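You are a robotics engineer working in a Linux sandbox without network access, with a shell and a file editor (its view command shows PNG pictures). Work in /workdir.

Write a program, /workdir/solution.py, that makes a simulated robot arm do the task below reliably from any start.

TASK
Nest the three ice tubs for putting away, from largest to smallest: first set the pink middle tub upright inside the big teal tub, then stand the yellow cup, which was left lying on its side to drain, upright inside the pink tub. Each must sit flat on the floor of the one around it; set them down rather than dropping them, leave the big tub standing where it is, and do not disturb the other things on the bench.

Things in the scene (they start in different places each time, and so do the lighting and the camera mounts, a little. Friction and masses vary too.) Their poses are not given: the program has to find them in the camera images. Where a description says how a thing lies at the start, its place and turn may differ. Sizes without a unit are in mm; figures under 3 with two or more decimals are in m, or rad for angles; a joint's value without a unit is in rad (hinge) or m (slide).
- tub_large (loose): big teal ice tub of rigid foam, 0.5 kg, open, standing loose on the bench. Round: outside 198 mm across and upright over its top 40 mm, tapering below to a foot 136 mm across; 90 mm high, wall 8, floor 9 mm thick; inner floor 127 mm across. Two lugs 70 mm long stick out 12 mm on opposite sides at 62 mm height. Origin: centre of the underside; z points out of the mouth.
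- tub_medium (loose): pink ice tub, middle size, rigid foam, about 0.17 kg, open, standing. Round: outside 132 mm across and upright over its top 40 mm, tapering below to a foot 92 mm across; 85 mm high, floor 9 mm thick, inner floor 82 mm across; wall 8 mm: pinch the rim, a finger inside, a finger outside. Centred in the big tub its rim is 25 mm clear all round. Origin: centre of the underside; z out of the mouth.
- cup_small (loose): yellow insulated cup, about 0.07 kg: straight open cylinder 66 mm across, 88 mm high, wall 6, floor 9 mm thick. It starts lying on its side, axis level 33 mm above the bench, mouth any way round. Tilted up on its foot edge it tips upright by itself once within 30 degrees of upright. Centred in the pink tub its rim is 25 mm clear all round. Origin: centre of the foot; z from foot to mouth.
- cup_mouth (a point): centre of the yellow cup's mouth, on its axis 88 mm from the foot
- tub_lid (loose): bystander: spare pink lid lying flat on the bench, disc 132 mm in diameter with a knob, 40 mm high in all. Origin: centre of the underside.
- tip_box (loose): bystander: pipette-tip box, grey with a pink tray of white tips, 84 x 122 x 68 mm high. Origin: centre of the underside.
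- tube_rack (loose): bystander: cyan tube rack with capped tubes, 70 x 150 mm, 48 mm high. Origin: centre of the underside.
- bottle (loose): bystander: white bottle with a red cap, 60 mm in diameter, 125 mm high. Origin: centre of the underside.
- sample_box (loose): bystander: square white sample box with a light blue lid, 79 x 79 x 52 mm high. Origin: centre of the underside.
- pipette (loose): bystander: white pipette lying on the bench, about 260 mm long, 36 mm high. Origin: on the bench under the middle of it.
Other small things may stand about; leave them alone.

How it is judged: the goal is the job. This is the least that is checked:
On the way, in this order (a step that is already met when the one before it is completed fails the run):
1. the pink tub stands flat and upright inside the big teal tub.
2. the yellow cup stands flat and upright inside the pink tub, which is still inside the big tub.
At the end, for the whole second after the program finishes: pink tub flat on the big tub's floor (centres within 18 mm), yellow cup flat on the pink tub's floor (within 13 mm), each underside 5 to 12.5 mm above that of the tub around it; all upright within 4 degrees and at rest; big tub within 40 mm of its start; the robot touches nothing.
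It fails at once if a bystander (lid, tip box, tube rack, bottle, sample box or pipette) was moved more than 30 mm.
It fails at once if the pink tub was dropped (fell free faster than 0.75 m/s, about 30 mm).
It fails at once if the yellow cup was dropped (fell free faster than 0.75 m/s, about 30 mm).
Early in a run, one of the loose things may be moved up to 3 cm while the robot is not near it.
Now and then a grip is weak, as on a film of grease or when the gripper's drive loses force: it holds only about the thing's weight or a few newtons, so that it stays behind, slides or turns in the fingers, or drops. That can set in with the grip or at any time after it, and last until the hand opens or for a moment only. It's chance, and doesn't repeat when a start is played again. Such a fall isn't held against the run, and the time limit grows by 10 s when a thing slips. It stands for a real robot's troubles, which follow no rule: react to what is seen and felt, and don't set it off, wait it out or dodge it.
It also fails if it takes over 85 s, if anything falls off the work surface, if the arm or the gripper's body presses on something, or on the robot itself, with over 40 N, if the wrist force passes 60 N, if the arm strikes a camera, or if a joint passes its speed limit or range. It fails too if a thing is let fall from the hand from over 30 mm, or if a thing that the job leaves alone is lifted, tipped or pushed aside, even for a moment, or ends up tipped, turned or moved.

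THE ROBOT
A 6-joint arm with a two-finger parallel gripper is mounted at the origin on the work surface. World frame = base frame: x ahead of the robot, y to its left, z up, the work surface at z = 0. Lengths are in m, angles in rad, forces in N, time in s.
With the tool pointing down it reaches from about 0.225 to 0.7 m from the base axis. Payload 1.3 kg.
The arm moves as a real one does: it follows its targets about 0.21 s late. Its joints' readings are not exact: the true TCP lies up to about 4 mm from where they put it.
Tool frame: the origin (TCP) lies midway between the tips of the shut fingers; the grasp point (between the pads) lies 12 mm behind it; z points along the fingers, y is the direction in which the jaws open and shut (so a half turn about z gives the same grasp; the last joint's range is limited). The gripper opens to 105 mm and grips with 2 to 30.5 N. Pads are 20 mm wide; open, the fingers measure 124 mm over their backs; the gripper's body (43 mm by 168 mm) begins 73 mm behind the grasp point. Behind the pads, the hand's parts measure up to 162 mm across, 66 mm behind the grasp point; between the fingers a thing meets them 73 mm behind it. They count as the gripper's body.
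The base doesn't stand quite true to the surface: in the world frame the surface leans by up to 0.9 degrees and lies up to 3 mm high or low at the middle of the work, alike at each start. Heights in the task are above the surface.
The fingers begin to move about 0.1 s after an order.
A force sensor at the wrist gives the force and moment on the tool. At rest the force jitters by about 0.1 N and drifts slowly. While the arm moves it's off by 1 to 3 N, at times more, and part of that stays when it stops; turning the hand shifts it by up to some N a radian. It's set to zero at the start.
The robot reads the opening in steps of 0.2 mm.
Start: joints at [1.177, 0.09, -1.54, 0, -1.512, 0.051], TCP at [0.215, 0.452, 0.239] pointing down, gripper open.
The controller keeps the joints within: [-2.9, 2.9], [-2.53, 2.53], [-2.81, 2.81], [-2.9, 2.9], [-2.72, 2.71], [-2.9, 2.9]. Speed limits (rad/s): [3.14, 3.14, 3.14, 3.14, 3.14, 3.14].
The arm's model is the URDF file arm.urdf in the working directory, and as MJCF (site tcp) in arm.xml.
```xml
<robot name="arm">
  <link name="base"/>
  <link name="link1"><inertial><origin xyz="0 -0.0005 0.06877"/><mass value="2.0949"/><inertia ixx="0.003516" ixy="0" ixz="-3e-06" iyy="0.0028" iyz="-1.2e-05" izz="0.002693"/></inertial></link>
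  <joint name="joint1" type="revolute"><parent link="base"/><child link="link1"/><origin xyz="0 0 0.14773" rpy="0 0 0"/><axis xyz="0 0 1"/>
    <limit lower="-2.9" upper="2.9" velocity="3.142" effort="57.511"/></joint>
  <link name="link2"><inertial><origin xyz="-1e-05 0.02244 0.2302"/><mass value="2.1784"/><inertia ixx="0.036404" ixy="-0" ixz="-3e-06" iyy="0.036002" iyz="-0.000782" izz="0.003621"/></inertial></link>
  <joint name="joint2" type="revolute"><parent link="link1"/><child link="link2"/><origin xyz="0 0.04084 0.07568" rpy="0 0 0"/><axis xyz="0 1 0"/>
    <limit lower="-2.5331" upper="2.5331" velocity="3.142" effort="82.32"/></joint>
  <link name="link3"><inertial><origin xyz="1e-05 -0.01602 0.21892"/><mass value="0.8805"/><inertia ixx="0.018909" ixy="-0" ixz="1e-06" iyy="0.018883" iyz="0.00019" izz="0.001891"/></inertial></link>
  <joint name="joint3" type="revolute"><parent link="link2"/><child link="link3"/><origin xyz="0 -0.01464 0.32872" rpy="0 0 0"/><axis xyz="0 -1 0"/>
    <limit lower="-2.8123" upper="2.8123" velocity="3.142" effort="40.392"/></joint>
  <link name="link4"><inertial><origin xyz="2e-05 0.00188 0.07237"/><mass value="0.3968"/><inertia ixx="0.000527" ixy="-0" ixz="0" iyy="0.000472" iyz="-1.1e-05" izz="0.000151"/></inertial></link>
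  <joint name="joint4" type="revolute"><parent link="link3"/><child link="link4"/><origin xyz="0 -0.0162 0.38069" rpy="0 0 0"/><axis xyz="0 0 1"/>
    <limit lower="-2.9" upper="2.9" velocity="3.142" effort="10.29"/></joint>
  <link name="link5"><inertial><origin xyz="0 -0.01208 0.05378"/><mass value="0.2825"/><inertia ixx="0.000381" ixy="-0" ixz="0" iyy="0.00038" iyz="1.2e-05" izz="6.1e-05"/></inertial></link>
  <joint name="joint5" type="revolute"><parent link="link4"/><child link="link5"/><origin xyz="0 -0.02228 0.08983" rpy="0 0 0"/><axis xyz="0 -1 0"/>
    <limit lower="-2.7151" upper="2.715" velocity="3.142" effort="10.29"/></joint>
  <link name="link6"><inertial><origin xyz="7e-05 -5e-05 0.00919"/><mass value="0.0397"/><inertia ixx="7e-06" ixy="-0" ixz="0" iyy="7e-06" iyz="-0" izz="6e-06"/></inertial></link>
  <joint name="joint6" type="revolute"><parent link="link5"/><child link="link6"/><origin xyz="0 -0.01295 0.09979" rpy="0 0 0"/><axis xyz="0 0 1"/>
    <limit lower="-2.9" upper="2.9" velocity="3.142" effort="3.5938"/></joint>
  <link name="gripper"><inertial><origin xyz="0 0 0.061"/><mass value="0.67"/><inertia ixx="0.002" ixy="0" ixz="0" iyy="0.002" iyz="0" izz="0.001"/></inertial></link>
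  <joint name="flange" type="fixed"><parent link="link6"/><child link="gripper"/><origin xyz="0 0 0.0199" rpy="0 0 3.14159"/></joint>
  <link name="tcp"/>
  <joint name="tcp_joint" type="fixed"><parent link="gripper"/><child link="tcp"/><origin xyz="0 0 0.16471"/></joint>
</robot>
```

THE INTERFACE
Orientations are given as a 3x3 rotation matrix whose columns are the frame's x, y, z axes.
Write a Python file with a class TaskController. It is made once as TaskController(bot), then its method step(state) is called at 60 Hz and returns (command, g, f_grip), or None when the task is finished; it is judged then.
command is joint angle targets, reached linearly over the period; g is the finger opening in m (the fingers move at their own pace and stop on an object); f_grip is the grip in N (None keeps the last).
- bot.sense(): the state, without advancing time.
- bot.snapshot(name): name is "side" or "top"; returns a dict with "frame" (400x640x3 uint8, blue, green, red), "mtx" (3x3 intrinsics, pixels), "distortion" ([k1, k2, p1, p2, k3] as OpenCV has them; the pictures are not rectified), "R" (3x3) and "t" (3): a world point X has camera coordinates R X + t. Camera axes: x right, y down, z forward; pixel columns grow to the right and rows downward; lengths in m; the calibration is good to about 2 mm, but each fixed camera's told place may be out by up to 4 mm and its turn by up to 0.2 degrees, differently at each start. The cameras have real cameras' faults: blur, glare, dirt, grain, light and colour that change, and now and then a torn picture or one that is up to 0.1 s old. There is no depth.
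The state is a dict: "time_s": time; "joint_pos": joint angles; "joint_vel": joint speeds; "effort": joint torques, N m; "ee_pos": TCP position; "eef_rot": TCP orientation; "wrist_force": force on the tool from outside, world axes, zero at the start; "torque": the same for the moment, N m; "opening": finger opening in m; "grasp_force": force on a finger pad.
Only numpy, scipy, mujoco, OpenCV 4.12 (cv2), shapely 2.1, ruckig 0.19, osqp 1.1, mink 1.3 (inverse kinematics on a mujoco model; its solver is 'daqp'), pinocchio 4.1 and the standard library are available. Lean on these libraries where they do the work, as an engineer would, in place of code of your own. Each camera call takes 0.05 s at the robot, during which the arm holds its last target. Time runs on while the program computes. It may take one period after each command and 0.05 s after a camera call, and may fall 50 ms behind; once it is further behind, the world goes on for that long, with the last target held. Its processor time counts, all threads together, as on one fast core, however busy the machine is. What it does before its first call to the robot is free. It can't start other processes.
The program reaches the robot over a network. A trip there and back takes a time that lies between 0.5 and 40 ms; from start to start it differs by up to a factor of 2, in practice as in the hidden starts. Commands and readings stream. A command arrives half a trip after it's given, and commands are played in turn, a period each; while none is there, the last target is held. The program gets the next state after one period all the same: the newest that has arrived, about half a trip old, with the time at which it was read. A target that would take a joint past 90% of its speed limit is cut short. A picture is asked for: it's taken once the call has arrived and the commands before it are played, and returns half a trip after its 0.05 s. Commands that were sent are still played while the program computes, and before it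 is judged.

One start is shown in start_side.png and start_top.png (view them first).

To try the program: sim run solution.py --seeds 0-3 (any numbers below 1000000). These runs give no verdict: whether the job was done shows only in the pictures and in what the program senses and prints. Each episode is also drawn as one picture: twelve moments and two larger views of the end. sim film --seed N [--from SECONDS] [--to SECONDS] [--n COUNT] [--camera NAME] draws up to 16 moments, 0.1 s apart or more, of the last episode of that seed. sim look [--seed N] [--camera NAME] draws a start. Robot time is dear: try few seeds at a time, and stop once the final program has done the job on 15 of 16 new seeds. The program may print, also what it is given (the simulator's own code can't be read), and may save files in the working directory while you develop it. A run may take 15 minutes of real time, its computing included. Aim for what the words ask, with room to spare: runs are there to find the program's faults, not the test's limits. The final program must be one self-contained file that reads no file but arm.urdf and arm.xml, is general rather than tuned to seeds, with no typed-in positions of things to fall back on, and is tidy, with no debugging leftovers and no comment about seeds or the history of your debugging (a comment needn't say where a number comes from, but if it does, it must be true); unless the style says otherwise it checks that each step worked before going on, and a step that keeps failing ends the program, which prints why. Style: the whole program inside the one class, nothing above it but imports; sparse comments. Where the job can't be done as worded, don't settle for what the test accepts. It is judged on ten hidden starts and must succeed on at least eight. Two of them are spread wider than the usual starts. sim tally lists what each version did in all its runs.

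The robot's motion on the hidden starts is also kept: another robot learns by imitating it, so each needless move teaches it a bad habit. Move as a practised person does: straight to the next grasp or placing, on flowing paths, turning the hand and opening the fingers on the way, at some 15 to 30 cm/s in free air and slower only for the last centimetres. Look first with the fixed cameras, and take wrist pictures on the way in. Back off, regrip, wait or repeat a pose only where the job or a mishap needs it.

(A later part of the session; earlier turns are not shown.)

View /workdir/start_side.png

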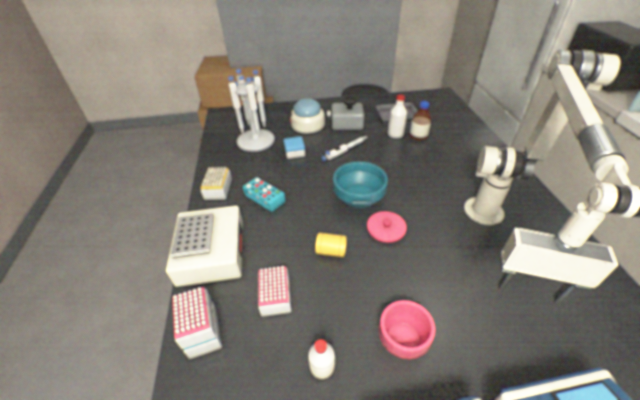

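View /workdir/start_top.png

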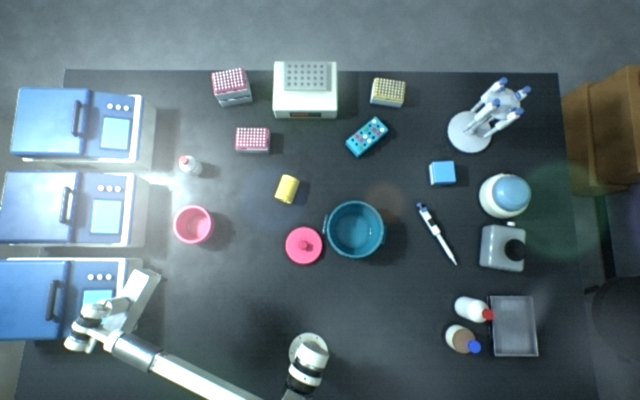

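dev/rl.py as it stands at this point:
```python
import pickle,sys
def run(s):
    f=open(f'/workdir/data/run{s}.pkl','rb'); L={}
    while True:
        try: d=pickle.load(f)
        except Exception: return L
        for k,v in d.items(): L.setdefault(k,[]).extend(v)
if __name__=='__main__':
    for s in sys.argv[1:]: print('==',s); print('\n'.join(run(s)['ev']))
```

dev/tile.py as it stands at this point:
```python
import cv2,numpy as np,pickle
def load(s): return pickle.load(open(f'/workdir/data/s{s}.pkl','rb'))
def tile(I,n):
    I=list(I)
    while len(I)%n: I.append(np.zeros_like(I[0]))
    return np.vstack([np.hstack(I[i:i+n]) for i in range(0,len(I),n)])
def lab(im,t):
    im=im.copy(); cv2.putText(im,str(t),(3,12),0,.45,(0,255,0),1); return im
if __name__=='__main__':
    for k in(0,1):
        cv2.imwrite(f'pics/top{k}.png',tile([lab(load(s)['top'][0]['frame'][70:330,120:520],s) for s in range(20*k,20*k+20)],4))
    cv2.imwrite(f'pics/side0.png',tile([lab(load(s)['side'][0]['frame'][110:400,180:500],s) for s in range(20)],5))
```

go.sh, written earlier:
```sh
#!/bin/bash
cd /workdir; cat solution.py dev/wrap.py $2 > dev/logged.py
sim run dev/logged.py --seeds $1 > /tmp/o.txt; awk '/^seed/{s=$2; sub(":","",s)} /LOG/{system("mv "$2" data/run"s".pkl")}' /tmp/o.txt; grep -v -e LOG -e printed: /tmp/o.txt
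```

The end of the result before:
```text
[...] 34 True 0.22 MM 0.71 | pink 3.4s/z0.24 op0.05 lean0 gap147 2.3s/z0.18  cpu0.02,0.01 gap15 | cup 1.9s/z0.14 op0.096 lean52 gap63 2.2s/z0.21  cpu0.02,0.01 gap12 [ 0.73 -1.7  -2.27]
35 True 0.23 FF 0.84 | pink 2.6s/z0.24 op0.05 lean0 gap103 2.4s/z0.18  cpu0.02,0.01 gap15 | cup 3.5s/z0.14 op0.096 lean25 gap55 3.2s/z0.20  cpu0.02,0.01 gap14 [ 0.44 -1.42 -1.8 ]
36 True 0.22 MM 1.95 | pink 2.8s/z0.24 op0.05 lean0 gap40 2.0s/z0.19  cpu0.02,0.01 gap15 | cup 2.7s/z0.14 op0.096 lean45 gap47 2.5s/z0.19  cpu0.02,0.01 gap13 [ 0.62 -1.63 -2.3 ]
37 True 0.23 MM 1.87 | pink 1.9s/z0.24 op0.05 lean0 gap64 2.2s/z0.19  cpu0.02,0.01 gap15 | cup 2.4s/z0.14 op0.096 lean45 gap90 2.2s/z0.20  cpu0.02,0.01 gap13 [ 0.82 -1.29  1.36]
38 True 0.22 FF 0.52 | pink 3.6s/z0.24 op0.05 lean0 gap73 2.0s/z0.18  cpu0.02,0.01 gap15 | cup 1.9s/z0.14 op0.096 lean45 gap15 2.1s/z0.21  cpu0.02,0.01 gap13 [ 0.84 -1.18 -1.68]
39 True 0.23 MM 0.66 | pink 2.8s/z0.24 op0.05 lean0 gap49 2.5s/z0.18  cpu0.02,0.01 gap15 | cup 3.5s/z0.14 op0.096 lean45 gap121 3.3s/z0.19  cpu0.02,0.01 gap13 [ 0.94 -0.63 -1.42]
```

```bash
cd /workdir; time bash dev/go.sh 2-3; python dev/rl.py 2 3; ls pics
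```

```text
seed 2: ran (16.7 s, 0.43 s of it while the program computed)
  peaks (forces smoothed over 0.04 s; joint_speed as a share of its limit): {'wrist_N': 5.53, 'joint_speed': 0.63}
    Done: all three are nested.
seed 3: ran (19.5 s, 0.55 s of it while the program computed)
  peaks (forces smoothed over 0.04 s; joint_speed as a share of its limit): {'wrist_N': 6.36, 'joint_speed': 0.44}
    Done: all three are nested.
seed 2 drawn, picture: /workdir/pics/film_42_2.png
seed 3 drawn, picture: /workdir/pics/film_42_3.png
2 run
== 2
0.11 find tub [503.7 -86.1  46.3] [-0. -0. 10.] 0.75 2.00
0.11 find lid [335.6  58.8  19.7] [ 0.  0. 10.] 0.97 2.00
0.11 find pink [557.  284.   41.7] [ 0.  0. 10.] 0.89 2.00
0.11 find cup [ 342.2 -326.7   35. ] [7.4 6.7 0. ] 0.95 2.00
0.11   mouth side -1.30
0.11   mouth top 0.00
0.11 pick pink
2.17   fit pink  ['side'] d [-0.9  0.4  0. ] ang 0.0 score 0.43 seen 0.94 True
3.17 held w 9.5 lean 0 q [ 0.4  0.5 -1.4 -0.  -1.2  0.4]
5.62   fit pink free  d [ 1.7 -0.2 -0.7] ang 5.4 score 0.56 seen 1.23 True
5.62   fit tub   d [-0.3  2.4  0. ] ang 0.0 score 0.25 seen 1.19 True
5.62   fit tub   d [-24.7   2.1   0. ] ang 0.0 score 0.26 seen 1.20 True
5.62   fit tub   d [-12.7 -19.2   0. ] ang 0.0 score 0.26 seen 1.19 True
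5.62   fit tub   d [ 12.  -19.1   0. ] ang 0.0 score 0.25 seen 1.20 True
5.62   fit tub   d [24.1  2.3  0. ] ang 0.0 score 0.23 seen 1.19 True
5.62   fit tub   d [12.  23.9  0. ] ang 0.0 score 0.25 seen 1.20 True
5.62   fit tub   d [-12.7  23.8   0. ] ang 0.0 score 0.25 seen 1.20 True
5.62 lower [ -2.2   2.  -93.3] q [-0.2  0.2 -1.6 -0.  -1.3  0. ]
7.35 touch above -1.1 [ 485.8 -144.1   66.9]
7.65   fit pink free  d [1.5 4.  3.3] ang 0.5 score 0.43 seen 0.91 True
7.65   fit pink   d [1.7 3.1 0. ] ang 0.0 score 0.41 seen 0.89 True
7.65   fit cup   d [10.4 28.5 -0. ] ang 0.3 score 0.97 seen 2.00 True
7.65   mouth side 1.30
7.65   mouth top 0.00
7.65 pick cup
9.10   fit cup  ['side'] d [1.4 1.8 0. ] ang 0.6 score 0.49 seen 1.00 True
10.07 held w 64.6 lean 60 q [-1.   0.3 -1.9  0.6 -1.2  1.1]
12.87   fit cup free  d [4.2 2.  5.7] ang 2.5 score 0.65 seen 1.44 True
12.87   mouth side 0.26
12.87   mouth top 1.95
12.87   fit pink   d [0.9 0.1 0. ] ang 0.0 score 0.47 seen 1.05 True
12.87 lower [ -3.2  -1.3 -94.7] q [-0.6  0.2 -1.8  1.1 -1.4 -2. ]
14.30 touch above 2.6 [507.  -73.4  85.1]
15.40   fit cup free  d [ 1.   0.6 -0.4] ang 1.1 score 0.61 seen 1.30 True
15.40   fit cup   d [ 0.6  0.9 -0. ] ang 0.0 score 0.61 seen 1.30 True
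== 3
0.12 find tub [508.2 349.4  43.7] [ 0.  0. 10.] 0.72 2.00
0.12 find lid [400.5 -26.   20.5] [ 0.  0. 10.] 0.96 2.00
0.12 find pink [ 526.1 -387.6   45.7] [-0. -0. 10.] 0.89 2.00
0.12 find cup [532.3 101.4  33.3] [ 4.7  8.8 -0. ] 0.91 2.00
0.12   mouth side 1.95
0.12   mouth top 0.00
0.12 pick pink
3.73   fit pink  ['side'] d [1.8 1.  0. ] ang 0.0 score 0.34 seen 0.77 True
4.74 held w 9.3 lean 0 q [-0.5  0.5 -1.4  0.  -1.2 -0.8]
8.32   fit pink free  d [2.8 0.8 0. ] ang 4.9 score 0.42 seen 1.27 True
8.32   fit tub   d [ 0.7 -1.   0. ] ang 0.0 score 0.34 seen 1.36 True
8.32 lower [ -2.2  -0.8 -93.7] q [ 0.7  0.4 -1.4  0.  -1.4 -0.6]
9.86 touch above 1.1 [446.4 365.1  65.8]
10.14   fit pink free  d [2.7 2.8 1.3] ang 6.1 score 0.53 seen 1.34 True
10.14   fit pink   d [0.5 3.7 0. ] ang 0.0 score 0.50 seen 1.34 True
10.14   fit cup   d [-0.2 -0.2  0. ] ang 0.0 score 0.91 seen 2.00 True
10.14   mouth side 1.95
10.14   mouth top 0.00
10.14 pick cup
11.68   fit cup  ['top'] d [ 0.1 -0.1 -0. ] ang 0.6 score 0.46 seen 1.00 True
12.67 held w 64.6 lean 52 q [ 0.4  0.9 -1.1 -0.4 -1.7 -0.6]
14.96   fit cup free  d [ 0.5 -3.8 -5.8] ang 1.3 score 0.40 seen 1.16 True
14.96   mouth side 1.95
14.96   mouth top 1.95
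14.96   fit pink   d [-1.2  0.8  0. ] ang 0.0 score 0.39 seen 1.25 True
14.96 lower [ -1.8   4.7 -83.3] q [ 0.3  0.6 -1.2  0.9 -1.6 -1.9]
17.04 touch above -7.6 [503.7 364.5  83.1]
18.14   fit cup free  d [-1.1 -0.7  4.4] ang 14.1 score 0.37 seen 1.11 True
18.14   fit cup   d [-0.2  6.   0. ] ang 0.0 score 0.28 seen 1.06 True
f.png
film_42_2.png
film_42_3.png
g.png
look_1.png
look_2.png
look_3.png
look_4.png
look_5.png
look_6.png
look_7.png
m.png
side0.png
top0.png
top1.png
u.png
z0.png
z1.png

real	0m23.032s
user	0m0.033s
sys	0m0.025s
```

View /workdir/pics/film_42_3.png

```bash
cd /workdir; cat > dev/show.py <<'E'
import sys; from rl import run; from tile import *
I=[]
for s in sys.argv[1:]:
    L=run(s); done=set()
    for t,name,pose,vs,_,_ in L['fits']:
        if (t,name) in done or len(vs)<2: continue
        done.add((t,name))
        for cam,M,X,vis in vs:
            sh=min((x for x in L['shots'] if x[0]==cam),key=lambda x:abs(x[2]['time_s']-t+.02))[1]
            im=cv2.undistort(sh['frame'],sh['mtx'],sh['distortion']); pr=lambda X:(lambda h:h[...,:2]/h[...,2:])(X@M[:,:3].T+M[:,3])
            n=101 if name=='tub' else 67; k=200/n
            c=np.round(pr(pose[:3,3])); im=cv2.resize(cv2.getRectSubPix(im,(n,n),tuple(c)),(200,200),interpolation=2)
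            for u,v in zip(pr(X),vis): cv2.circle(im,tuple(np.round((u-c)*k+99.5).astype(int)),1,(0,255,0) if v else (255,0,0),-1)
            I.append(lab(im,f'{s} {t:.1f} {name}'))
cv2.imwrite('pics/f.png',tile(I,8))
E
cat > dev/tr.py <<'E'
import sys,numpy as np; from rl import run
np.set_printoptions(precision=1,suppress=True,linewidth=200,floatmode='fixed')
L=run(sys.argv[1]); a,b=map(float,sys.argv[2:4]); k=int(sys.argv[4])
for st,q,g,p,cpu in [x for x in L['steps'] if a<=x[0]['time_s']<=b][::k]:
    print('%.2f'%st['time_s'],1e3*p,1e3*(st['ee_pos']-p),'F',st['wrist_force'],'T',100*st['torque'],'g %.0f %.1f %.1f'%(1e3*g,1e3*st['opening'],st['grasp_force']),'%.0f'%(cpu*1e3) if cpu>.005 else '')
E
python dev/show.py 2 3; python dev/tr.py 2 1.9 8 4;  python dev/tr.py 3 16 17.6 2
```

View /workdir/pics/f.png

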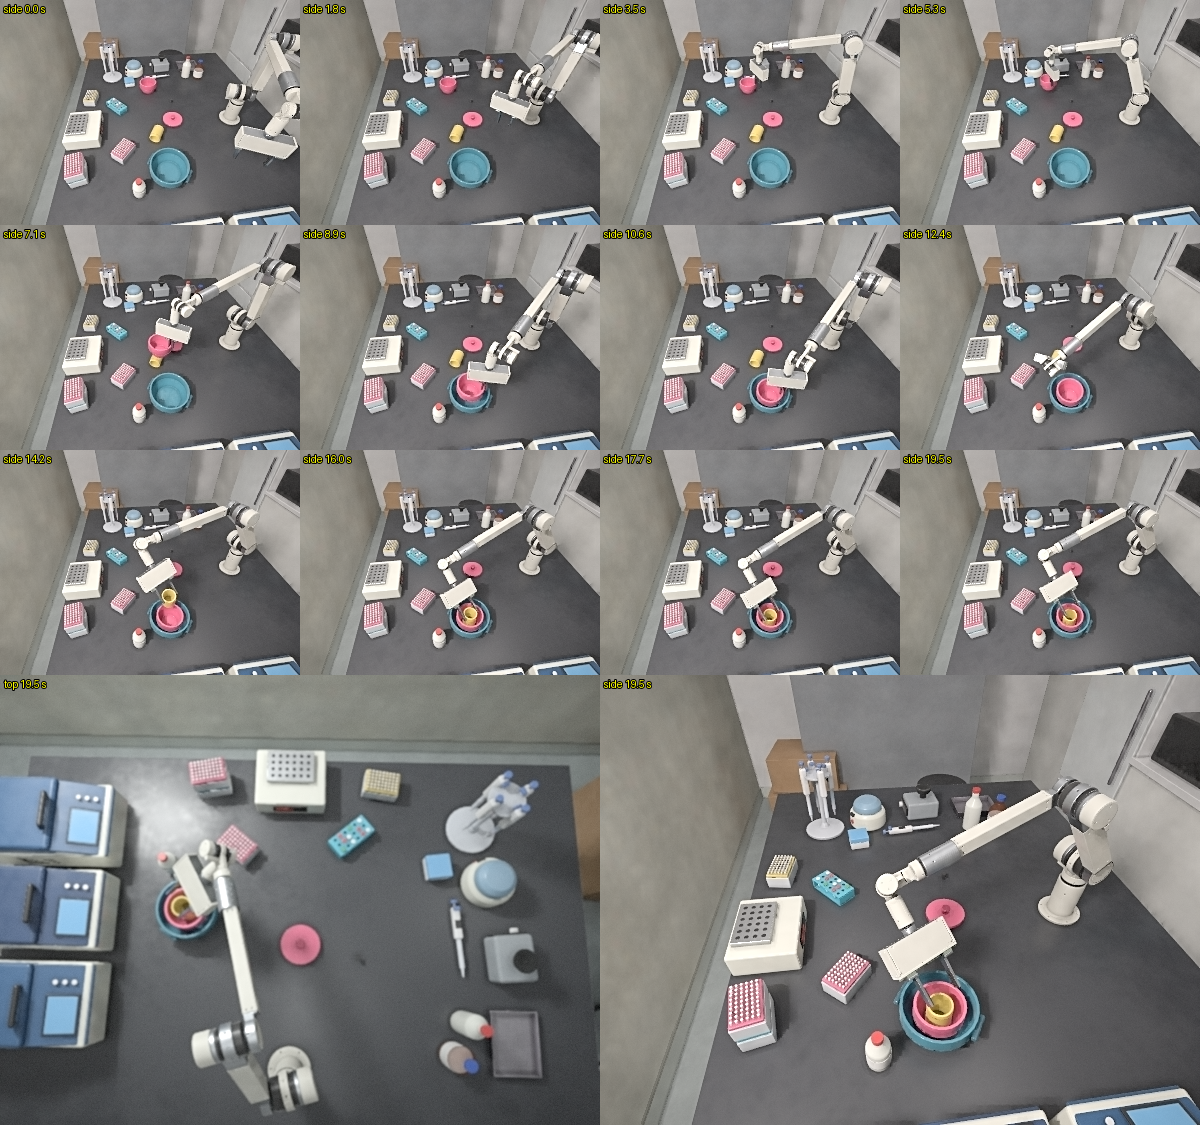

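```text
1.91 [515.3 250.0 144.9] [-49.8  33.4  19.7] F [-1.5 -1.1  1.2] T [-0.0 -0.9 -1.7] g 50 50.0 0.0 
1.98 [529.5 240.5 137.4] [-49.0  33.0  22.3] F [-1.7  0.1 -0.8] T [ 0.6 -0.4 -1.4] g 50 50.0 0.0 
2.04 [542.4 231.8 127.4] [-47.1  31.7  27.0] F [-0.8 -0.9  0.4] T [ 0.7 -1.1 -2.0] g 50 50.0 0.0 
2.11 [551.2 225.9 114.0] [-41.3  28.0  34.1] F [-0.4 -1.2 -0.7] T [-0.3 -1.2 -1.7] g 50 50.0 0.0 17
2.23 [555.2 223.3  99.5] [-22.3  14.8  33.4] F [-0.9 -0.5 -0.5] T [-2.1 -3.7 -1.5] g 50 50.0 0.0 
2.30 [556.6 222.3  86.0] [-15.5  10.0  38.7] F [-0.0 -0.9  0.3] T [-1.3 -2.8 -2.0] g 50 50.0 0.0 
2.37 [556.9 222.1  74.6] [-9.6  6.3 40.3] F [-1.1 -0.5  0.6] T [-0.9 -3.8 -1.4] g 50 50.0 0.0 
2.43 [557.0 222.0  66.0] [-5.1  3.9 37.8] F [-1.5 -0.9  0.1] T [-1.3 -1.7 -2.1] g 50 50.0 0.0 
2.50 [557.1 222.0  60.6] [-1.4  2.9 32.7] F [-0.8 -0.9  0.1] T [ 1.0 -2.9 -1.6] g 50 50.0 0.0 
2.57 [557.1 222.0  57.4] [-0.2  2.1 25.1] F [-0.9 -0.9  0.3] T [ 0.7 -1.4 -1.6] g 50 50.0 0.0 
2.63 [557.0 222.0  56.0] [-0.0  1.3 17.2] F [-1.0 -1.3 -0.2] T [-0.0 -0.5 -1.2] g 50 50.0 0.0 
2.70 [557.0 222.0  55.7] [-0.2  0.9 10.6] F [-1.3 -1.0 -0.2] T [-0.1 -0.1 -1.1] g 50 50.0 0.0 
2.77 [557.0 222.0  55.7] [-0.2  0.6  6.1] F [-1.0 -0.2 -0.6] T [ 0.1 -0.6 -2.0] g 50 50.0 0.0 
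2.83 [557.0 222.0  55.7] [-0.1  0.5  3.6] F [-1.3 -0.5 -0.4] T [ 0.4 -0.3 -1.0] g 0 50.0 0.0 
2.90 [557.0 222.0  55.7] [0.1 0.4 2.2] F [-1.3 -0.5 -0.2] T [ 0.8 -0.6 -1.7] g 0 50.0 0.0 
2.97 [557.0 222.0  55.7] [0.2 0.4 1.5] F [-1.1 -0.8  0.0] T [ 1.0 -0.4 -1.4] g 0 48.3 0.0 
3.03 [557.0 222.0  55.7] [0.2 0.3 1.1] F [-1.0 -0.8  0.0] T [ 1.0  0.0 -1.5] g 0 37.5 0.0 
3.10 [557.0 222.0  55.7] [0.2 0.3 0.8] F [-1.1 -0.7 -0.2] T [ 0.9 -1.0 -2.1] g 0 23.4 0.0 
3.17 [557.0 222.0  55.7] [0.2 0.1 0.6] F [-2.3  0.6 -0.0] T [16.9 28.9 12.8] g 0 9.5 28.8 12
3.23 [557.0 222.0  56.4] [ 0.4  0.1 -0.2] F [-1.2 -1.0  1.0] T [-4.3  2.1 -0.7] g 0 9.0 31.4 
3.30 [557.1 222.0  59.7] [ 0.4  0.1 -3.4] F [-1.0 -0.6  0.6] T [-2.0  3.0 -1.6] g 0 9.0 31.4 
3.37 [557.0 222.0  67.1] [  0.4   0.1 -10.8] F [-0.8 -0.5  0.5] T [-1.5 -0.8 -1.5] g 0 9.0 31.4 
3.43 [557.0 221.8  78.8] [ -0.5  -0.1 -22.6] F [-0.6 -0.3  0.5] T [ 0.4 -9.9 -2.4] g 0 9.0 31.4 
3.50 [556.8 220.7  94.6] [ -2.5  -0.0 -37.9] F [-1.0 -0.6 -1.9] T [-5.5 -3.7 -1.7] g 0 9.0 31.4 
3.57 [556.0 216.3 112.1] [ -3.4   3.5 -50.6] F [-1.3 -0.4 -2.8] T [-11.4   2.2  -0.9] g 0 9.0 31.4 
3.63 [553.8 204.9 126.4] [ -0.8  14.6 -53.5] F [-1.2 -0.9 -2.1] T [-6.7 -1.4 -1.3] g 0 9.0 31.4 
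3.70 [550.8 188.7 135.1] [  3.1  28.9 -47.4] F [-0.7 -0.7 -1.3] T [-1.9 -4.0 -0.8] g 0 9.0 31.4 
3.77 [547.5 171.3 140.8] [  6.3  40.8 -38.4] F [-1.8  0.8 -1.5] T [-0.9 -2.1 -1.2] g 0 9.0 31.4 
3.83 [544.1 153.4 144.9] [  9.8  49.5 -28.6] F [-1.1  0.4 -0.2] T [ 0.3 -6.3 -2.2] g 0 9.0 31.4 
3.90 [540.8 135.4 148.3] [ 11.9  54.6 -21.0] F [-1.2  0.3 -0.4] T [-3.4 -2.7 -1.9] g 0 9.0 31.4 
3.97 [537.3 117.3 151.2] [ 12.7  57.3 -16.4] F [-0.6  0.1 -1.3] T [-6.3 -1.4 -1.0] g 0 9.0 31.4 
4.03 [533.9  99.1 154.0] [ 13.0  58.7 -13.6] F [ 0.2 -0.8 -1.9] T [-8.2 -0.0 -1.4] g 0 9.0 31.4 
4.10 [530.5  81.0 156.7] [ 13.1  59.4 -12.0] F [-1.0 -1.0 -1.6] T [-8.0 -0.8 -1.1] g 0 9.0 31.4 
4.17 [527.1  62.8 159.3] [ 13.2  59.8 -11.0] F [-2.9 -0.0 -1.3] T [-8.7 -0.1 -2.9] g 0 9.0 31.4 
4.23 [523.7  44.7 162.0] [ 13.2  60.0 -10.5] F [-1.3 -0.4 -1.5] T [-9.0 -0.3 -1.3] g 0 9.0 31.4 
4.30 [520.3  26.6 164.7] [ 13.2  60.0 -10.1] F [-0.6 -0.3 -1.7] T [-9.0 -0.4 -1.6] g 0 9.0 31.4 
4.37 [516.9   8.4 167.4] [ 13.2  60.1 -10.0] F [-2.3 -0.3 -1.6] T [-9.3  0.3 -1.8] g 0 9.0 31.4 
4.43 [513.5  -9.7 170.1] [13.3 60.1 -9.8] F [-1.5 -0.8 -1.7] T [-8.8 -0.0 -1.0] g 0 9.0 31.4 
4.50 [510.1 -27.8 172.8] [13.3 60.1 -9.8] F [-2.3  0.4 -0.3] T [-9.3  0.0 -1.6] g 0 9.0 31.4 
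4.57 [506.6 -45.9 175.5] [13.3 60.1 -9.7] F [-0.4 -0.1 -1.9] T [-9.2  0.7 -1.1] g 0 9.0 31.4 
4.63 [503.2 -64.1 178.0] [13.3 60.0 -9.5] F [-1.4 -0.7 -0.6] T [-8.8  0.7 -1.0] g 0 9.0 31.4 
4.70 [499.8 -82.3 180.4] [13.4 60.1 -9.2] F [-1.2 -1.1 -0.6] T [-9.2  0.8 -1.4] g 0 9.0 31.4 
4.77 [496.6 -99.4 182.3] [13.2 59.1 -8.4] F [-0.5 -0.2 -1.4] T [-9.2  1.4 -1.1] g 0 9.0 31.4 
4.83 [ 493.7 -114.9  183.4] [12.8 56.6 -7.0] F [-0.6 -0.1 -1.4] T [-10.3   1.2  -1.5] g 0 9.0 31.4 
4.90 [ 491.0 -128.8  183.3] [12.1 52.8 -4.8] F [-1.2 -1.1 -1.4] T [-9.9 -0.3 -1.6] g 0 9.0 31.4 
4.97 [ 488.8 -140.4  180.2] [10.5 47.7 -0.5] F [-2.2 -1.3 -1.5] T [-11.0   1.1  -1.5] g 0 9.0 31.4 
5.03 [ 487.9 -145.3  172.4] [ 7.9 37.2  7.5] F [-2.1 -0.9 -2.4] T [-12.2   2.5  -1.9] g 0 9.0 31.4 
5.10 [ 487.8 -146.0  166.1] [ 5.0 24.4 13.9] F [-1.3 -1.8 -2.4] T [-14.4   7.8  -1.2] g 0 9.0 31.4 
5.17 [ 487.8 -146.0  162.4] [ 4.0 14.1 16.9] F [-1.7 -1.7 -1.4] T [-16.1   0.9  -2.0] g 0 9.0 31.4 
5.23 [ 487.8 -146.0  160.7] [ 3.0  7.8 15.3] F [-1.2 -1.1 -1.5] T [-14.0   2.0  -2.1] g 0 9.0 31.4 
5.30 [ 487.8 -146.0  160.3] [ 1.7  4.3 10.8] F [-1.6 -0.7 -2.1] T [-12.2   2.8  -2.3] g 0 9.0 31.4 
5.37 [ 487.8 -146.0  160.3] [0.8 2.6 6.4] F [-1.6 -0.5 -2.1] T [-10.9   1.9  -1.4] g 0 9.0 31.4 
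5.43 [ 487.8 -146.0  160.3] [0.3 1.7 3.6] F [-1.5 -0.4 -1.6] T [-10.7   2.4  -1.7] g 0 9.0 31.4 
5.50 [ 487.8 -146.0  160.3] [0.2 1.1 2.1] F [-1.8 -0.7 -1.7] T [-10.5   2.1  -1.8] g 0 9.0 31.4 95
5.77 [ 487.8 -146.0  159.7] [0.2 0.2 1.1] F [-1.4 -0.8 -1.3] T [-9.5  1.1 -1.7] g 0 9.0 31.4 
5.83 [ 487.5 -145.8  156.7] [ 0.4 -0.1  3.9] F [-1.4 -0.6 -1.2] T [-9.2  1.4 -1.7] g 0 9.0 31.4 
5.90 [ 487.1 -145.3  150.0] [ 0.9 -0.6 10.2] F [-1.3 -0.8 -1.1] T [-9.2  1.6 -1.5] g 0 9.0 31.4 
5.97 [ 486.3 -144.7  140.0] [ 1.7 -1.2 18.7] F [-1.7 -0.5 -1.0] T [-8.8  0.7 -1.9] g 0 9.0 31.4 
6.03 [ 485.8 -144.2  127.6] [ 2.2 -1.7 27.3] F [-1.7 -0.3 -0.4] T [-8.4  0.9 -1.2] g 0 9.0 31.4 
6.10 [ 485.7 -144.1  115.0] [ 1.8 -1.8 33.5] F [-1.6 -0.5 -1.1] T [-8.3  1.4 -1.2] g 0 9.0 31.4 
6.17 [ 485.6 -144.0  103.9] [ 1.2 -1.6 35.5] F [-1.4 -0.7 -0.8] T [-8.5  2.2 -0.9] g 0 9.0 31.4 
6.23 [ 485.6 -144.0   94.7] [ 0.5 -1.5 34.0] F [-1.4 -0.8 -1.5] T [-9.4  2.0 -1.6] g 0 9.0 31.4 
6.30 [ 485.6 -144.0   87.3] [-0.0 -1.3 30.4] F [-0.7 -0.8 -1.8] T [-8.5  1.4 -1.2] g 0 9.0 31.4 
6.37 [ 485.6 -144.0   81.9] [-0.5 -1.2 25.6] F [-1.5  0.3 -1.7] T [-9.4  1.5 -1.4] g 0 9.0 31.4 
6.43 [ 485.6 -144.0   78.2] [-0.7 -1.1 20.2] F [-1.1 -0.7 -2.0] T [-9.3  1.9 -2.1] g 0 9.0 31.4 
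6.50 [ 485.6 -144.0   76.0] [-0.8 -1.1 15.1] F [-1.4 -1.0 -1.8] T [-9.2  1.2 -2.1] g 0 9.0 31.4 
6.57 [ 485.6 -144.0   75.0] [-0.7 -1.1 10.4] F [-0.9 -0.7 -2.0] T [-10.4   1.6  -1.2] g 0 9.0 31.4 
6.63 [ 485.6 -144.0   74.0] [-0.5 -0.9  7.2] F [-1.8 -0.9 -1.9] T [-10.0   1.9  -1.7] g 0 9.0 31.4 
6.70 [ 485.6 -144.0   73.0] [-0.3 -0.7  5.5] F [-1.1 -0.5 -1.9] T [-9.6  1.4 -1.5] g 0 9.0 31.4 
6.77 [ 485.6 -144.0   72.0] [-0.1 -0.5  4.7] F [-0.8 -0.5 -1.7] T [-8.7  1.3 -1.6] g 0 9.0 31.4 
6.83 [ 485.6 -144.0   71.0] [ 0.1 -0.4  4.2] F [-1.1 -0.7 -1.3] T [-8.7  1.5 -1.1] g 0 9.0 31.4 
6.90 [ 485.6 -144.0   70.0] [ 0.2 -0.3  4.0] F [-1.3 -0.7 -1.3] T [-9.3  1.5 -1.9] g 0 9.0 31.4 
6.97 [ 485.6 -144.0   69.0] [ 0.2 -0.2  3.8] F [-1.3 -0.7 -1.4] T [-9.6  1.5 -2.0] g 0 9.0 31.4 
7.03 [ 485.6 -144.0   68.0] [ 0.2 -0.1  3.6] F [-1.4 -0.5 -1.5] T [-9.1  1.2 -1.6] g 0 9.0 31.4 
7.10 [ 485.6 -144.0   67.0] [ 0.1 -0.1  3.5] F [-1.4 -0.7 -1.3] T [-9.6  1.8 -1.8] g 0 9.0 31.4 
7.17 [ 485.6 -144.0   66.0] [ 0.1 -0.1  3.5] F [-1.2 -0.6 -1.4] T [-9.3  1.4 -1.9] g 0 9.0 31.4 
7.23 [ 485.6 -144.0   65.0] [ 0.1 -0.1  3.4] F [-1.5 -0.8 -1.2] T [-9.6  1.1 -1.8] g 0 9.0 31.4 
7.30 [ 485.6 -144.0   64.0] [ 0.1 -0.1  3.4] F [-1.4 -0.7 -1.3] T [-9.1  1.5 -1.7] g 0 9.0 31.4 
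7.37 [ 485.8 -144.1   66.9] [ 0.1 -0.0 -0.0] F [-2.2 -0.6  2.6] T [-5.3 14.4 -0.2] g 19 9.0 31.4 
7.43 [ 485.8 -144.1   66.9] [ 0.5 -0.1 -0.1] F [-2.3 -0.7  3.4] T [-0.9 19.8 -0.1] g 19 9.0 31.4 
7.50 [ 485.8 -144.1   66.9] [ 0.4 -0.0 -0.3] F [-1.9 -0.5 -0.3] T [ 1.8  3.6 -2.1] g 19 12.6 0.0 
7.77 [ 485.8 -144.1   67.0] [ 0.3  0.0 -0.5] F [-1.5 -0.5  0.0] T [-0.5 -1.7 -1.2] g 19 18.5 0.0 
7.83 [ 485.8 -144.1   68.7] [ 0.2  0.1 -2.2] F [-1.4 -0.8  0.0] T [ 0.6 -1.4 -1.4] g 19 18.5 0.0 
7.90 [ 485.8 -144.1   74.0] [-0.1  0.1 -7.5] F [-1.7 -0.7  0.0] T [ 0.2 -2.0 -1.5] g 19 18.5 0.0 
7.97 [ 485.8 -144.1   83.5] [ -0.8   0.3 -17.0] F [-1.3 -0.8  0.2] T [ 0.3 -2.1 -1.7] g 19 18.5 0.0 
16.01 [503.4 364.1  94.3] [ 0.1 -0.1  5.6] F [-0.7 -0.3 -0.5] T [-44.2 -25.3   0.8] g 0 64.8 15.0 
16.04 [503.4 364.1  93.8] [ 0.1 -0.0  5.1] F [-1.1 -0.4 -0.6] T [-44.0 -25.3   0.7] g 0 64.8 15.0 
16.07 [503.4 364.1  93.3] [ 0.1 -0.0  4.7] F [-1.1 -0.1 -0.9] T [-43.8 -25.3   2.0] g 0 64.8 15.0 
16.11 [503.4 364.1  92.8] [ 0.1 -0.0  4.4] F [-0.9 -0.1 -0.9] T [-43.8 -25.1   1.1] g 0 64.8 15.0 
16.14 [503.4 364.1  92.3] [0.2 0.0 4.2] F [-1.0 -0.3 -0.3] T [-43.0 -24.6   1.8] g 0 64.8 15.0 
16.18 [503.4 364.1  91.8] [0.2 0.0 4.0] F [-0.6 -0.4 -0.5] T [-43.7 -24.7   0.6] g 0 64.8 15.0 
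16.21 [503.4 364.1  91.3] [0.1 0.1 3.9] F [-0.5 -0.3 -0.2] T [-43.2 -24.6   1.4] g 0 64.8 15.0 
16.24 [503.4 364.1  90.8] [0.1 0.0 3.8] F [-0.5 -0.2 -0.1] T [-43.0 -25.0   1.6] g 0 64.8 15.0 
16.27 [503.4 364.1  90.3] [0.1 0.0 3.8] F [-0.6 -0.2 -0.2] T [-42.8 -25.1   1.2] g 0 64.8 15.0 
16.31 [503.4 364.1  89.8] [0.1 0.1 3.7] F [-0.6 -0.2 -0.1] T [-42.9 -24.7   1.1] g 0 64.8 15.0 
16.34 [503.4 364.1  89.3] [0.1 0.1 3.6] F [-0.6 -0.3 -0.4] T [-42.8 -23.9   1.0] g 0 64.8 15.0 
16.38 [503.4 364.1  88.8] [0.1 0.0 3.5] F [-0.8 -0.4 -0.1] T [-42.7 -24.8   1.5] g 0 64.8 15.0 
16.41 [503.4 364.1  88.3] [0.1 0.0 3.5] F [-1.1 -0.3 -0.2] T [-43.4 -24.5   1.7] g 0 64.8 15.0 
16.44 [503.4 364.1  87.8] [0.1 0.0 3.5] F [-0.8 -0.1 -0.2] T [-42.8 -24.8   1.3] g 0 64.8 15.0 
16.48 [503.4 364.1  87.3] [0.1 0.0 3.5] F [-0.8 -0.2 -0.2] T [-43.2 -24.6   1.4] g 0 64.8 15.0 
16.51 [503.4 364.1  86.8] [0.0 0.0 3.4] F [-0.9 -0.3 -0.3] T [-43.4 -24.3   1.5] g 0 64.8 15.0 
16.54 [503.4 364.1  86.3] [0.1 0.0 3.4] F [-0.8 -0.3 -0.2] T [-43.5 -25.1   1.5] g 0 64.8 15.0 
16.57 [503.4 364.1  85.8] [0.0 0.0 3.4] F [-0.7 -0.2 -0.2] T [-42.7 -24.3   0.9] g 0 64.8 15.0 
16.61 [503.4 364.1  85.3] [0.1 0.0 3.4] F [-0.8 -0.0 -0.2] T [-43.5 -24.9   1.7] g 0 64.8 15.0 
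16.64 [503.4 364.1  84.8] [0.0 0.0 3.4] F [-1.0 -0.0 -0.1] T [-42.8 -24.3   1.4] g 0 64.8 15.0 
16.68 [503.4 364.1  84.3] [0.0 0.0 3.3] F [-0.9 -0.3 -0.3] T [-43.3 -24.5   0.8] g 0 64.8 15.0 
16.71 [503.4 364.1  83.8] [0.1 0.1 3.5] F [-0.5 -0.7  1.3] T [-29.5 -12.9   1.7] g 0 64.8 15.0 
16.74 [503.4 364.1  83.3] [0.1 0.2 3.8] F [-0.6 -0.6  1.8] T [-26.2  -5.8   4.0] g 0 64.8 15.0 
16.77 [503.4 364.1  82.8] [0.1 0.2 4.0] F [-0.8 -0.8  1.6] T [-28.1  -3.0   7.9] g 0 64.8 15.0 
16.81 [503.4 364.1  82.3] [0.2 0.2 4.2] F [-1.2 -0.6  1.6] T [-27.6  -0.6   8.0] g 0 64.8 15.0 
16.84 [503.4 364.1  81.8] [0.2 0.2 4.2] F [-0.8 -0.3  1.6] T [-27.8  -0.0   7.9] g 0 64.8 15.0 
16.88 [503.4 364.1  81.3] [0.3 0.2 4.2] F [-1.0 -0.3  1.4] T [-28.3  -0.1   8.2] g 0 64.8 15.0 
16.91 [503.4 364.1  80.8] [0.3 0.2 4.2] F [-1.0 -0.2  1.8] T [-27.6  -1.5   8.4] g 0 64.8 15.0 
16.94 [503.4 364.1  80.3] [0.3 0.2 4.1] F [-1.1 -0.0  1.8] T [-27.1  -3.3   6.2] g 0 64.8 15.0 
16.98 [503.4 364.1  79.8] [0.3 0.2 3.9] F [-0.7 -0.3  1.8] T [-26.0  -5.6   4.3] g 0 64.8 15.0 
17.01 [503.4 364.1  79.4] [0.3 0.2 3.8] F [-0.6 -0.4  1.9] T [-25.5  -7.7   1.7] g 0 64.8 15.0 
17.04 [503.7 364.5  83.1] [ 0.0  0.0 -0.0] F [-0.6 -1.1  5.7] T [ 1.5 30.3 11.3] g 74 64.6 30.0 
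17.07 [503.7 364.5  83.1] [0.0 0.0 0.0] F [-0.9 -1.6  6.8] T [ 9.1 44.6 16.0] g 74 64.6 30.0 
17.11 [503.7 364.5  83.1] [ 0.0  0.1 -0.0] F [-0.8 -1.5  7.1] T [11.4 47.8 16.6] g 74 64.6 30.0 
17.14 [503.7 364.5  83.1] [0.0 0.1 0.0] F [-1.0 -1.5  6.8] T [ 9.0 47.8 17.7] g 74 64.6 30.0 
17.18 [503.7 364.5  83.1] [ 0.1  0.1 -0.5] F [0.1 0.8 0.1] T [-30.6 -22.5  -4.0] g 74 66.2 0.0 
17.21 [503.7 364.5  83.1] [-0.0  0.1 -1.0] F [-0.4 -0.2  0.6] T [-33.4 -19.2   0.6] g 74 69.9 0.0 
17.24 [503.7 364.5  83.3] [-0.1 -0.0 -1.5] F [-0.7 -0.3  0.2] T [-35.1 -19.7   1.5] g 74 71.7 0.0 
17.27 [503.7 364.5  83.7] [-0.2  0.0 -2.0] F [-0.6 -0.0  0.4] T [-32.2 -19.0   0.6] g 74 72.7 0.0 
17.31 [503.7 364.5  84.9] [-0.1  0.0 -3.1] F [-0.5  0.1  0.6] T [-33.2 -18.2   1.2] g 74 73.2 0.0 
17.34 [503.7 364.5  86.8] [-0.2  0.0 -5.0] F [-0.6  0.0  0.6] T [-33.6 -19.0   1.3] g 74 73.4 0.0 
17.38 [503.7 364.5  89.7] [-0.1  0.0 -7.8] F [-0.5 -0.1  0.6] T [-31.7 -19.0   0.9] g 74 73.6 0.0 
17.41 [503.7 364.5  93.5] [ -0.1  -0.0 -11.7] F [-0.4 -0.1  0.5] T [-33.6 -20.8  -0.4] g 74 73.6 0.0 
17.44 [503.7 364.5  98.1] [ -0.4  -0.1 -16.2] F [-0.7  0.0  0.5] T [-32.9 -19.2   0.9] g 74 73.6 0.0 
17.48 [503.7 364.5 103.5] [ -0.8  -0.1 -21.5] F [-0.4 -0.1  0.4] T [-33.2 -18.9  -0.1] g 74 73.6 0.0 
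17.51 [503.7 364.5 109.5] [ -1.3  -0.3 -27.0] F [-0.7 -0.2 -0.6] T [-37.2 -20.9   1.9] g 74 73.6 0.0 
17.54 [503.7 364.5 115.6] [ -1.7  -0.5 -31.7] F [-0.9 -0.2 -0.4] T [-36.5 -21.6   0.8] g 74 73.6 0.0 
17.57 [503.7 364.5 121.7] [ -2.1  -0.6 -35.4] F [-1.0  0.2 -0.1] T [-36.2 -21.0   1.2] g 74 73.6 0.0
```

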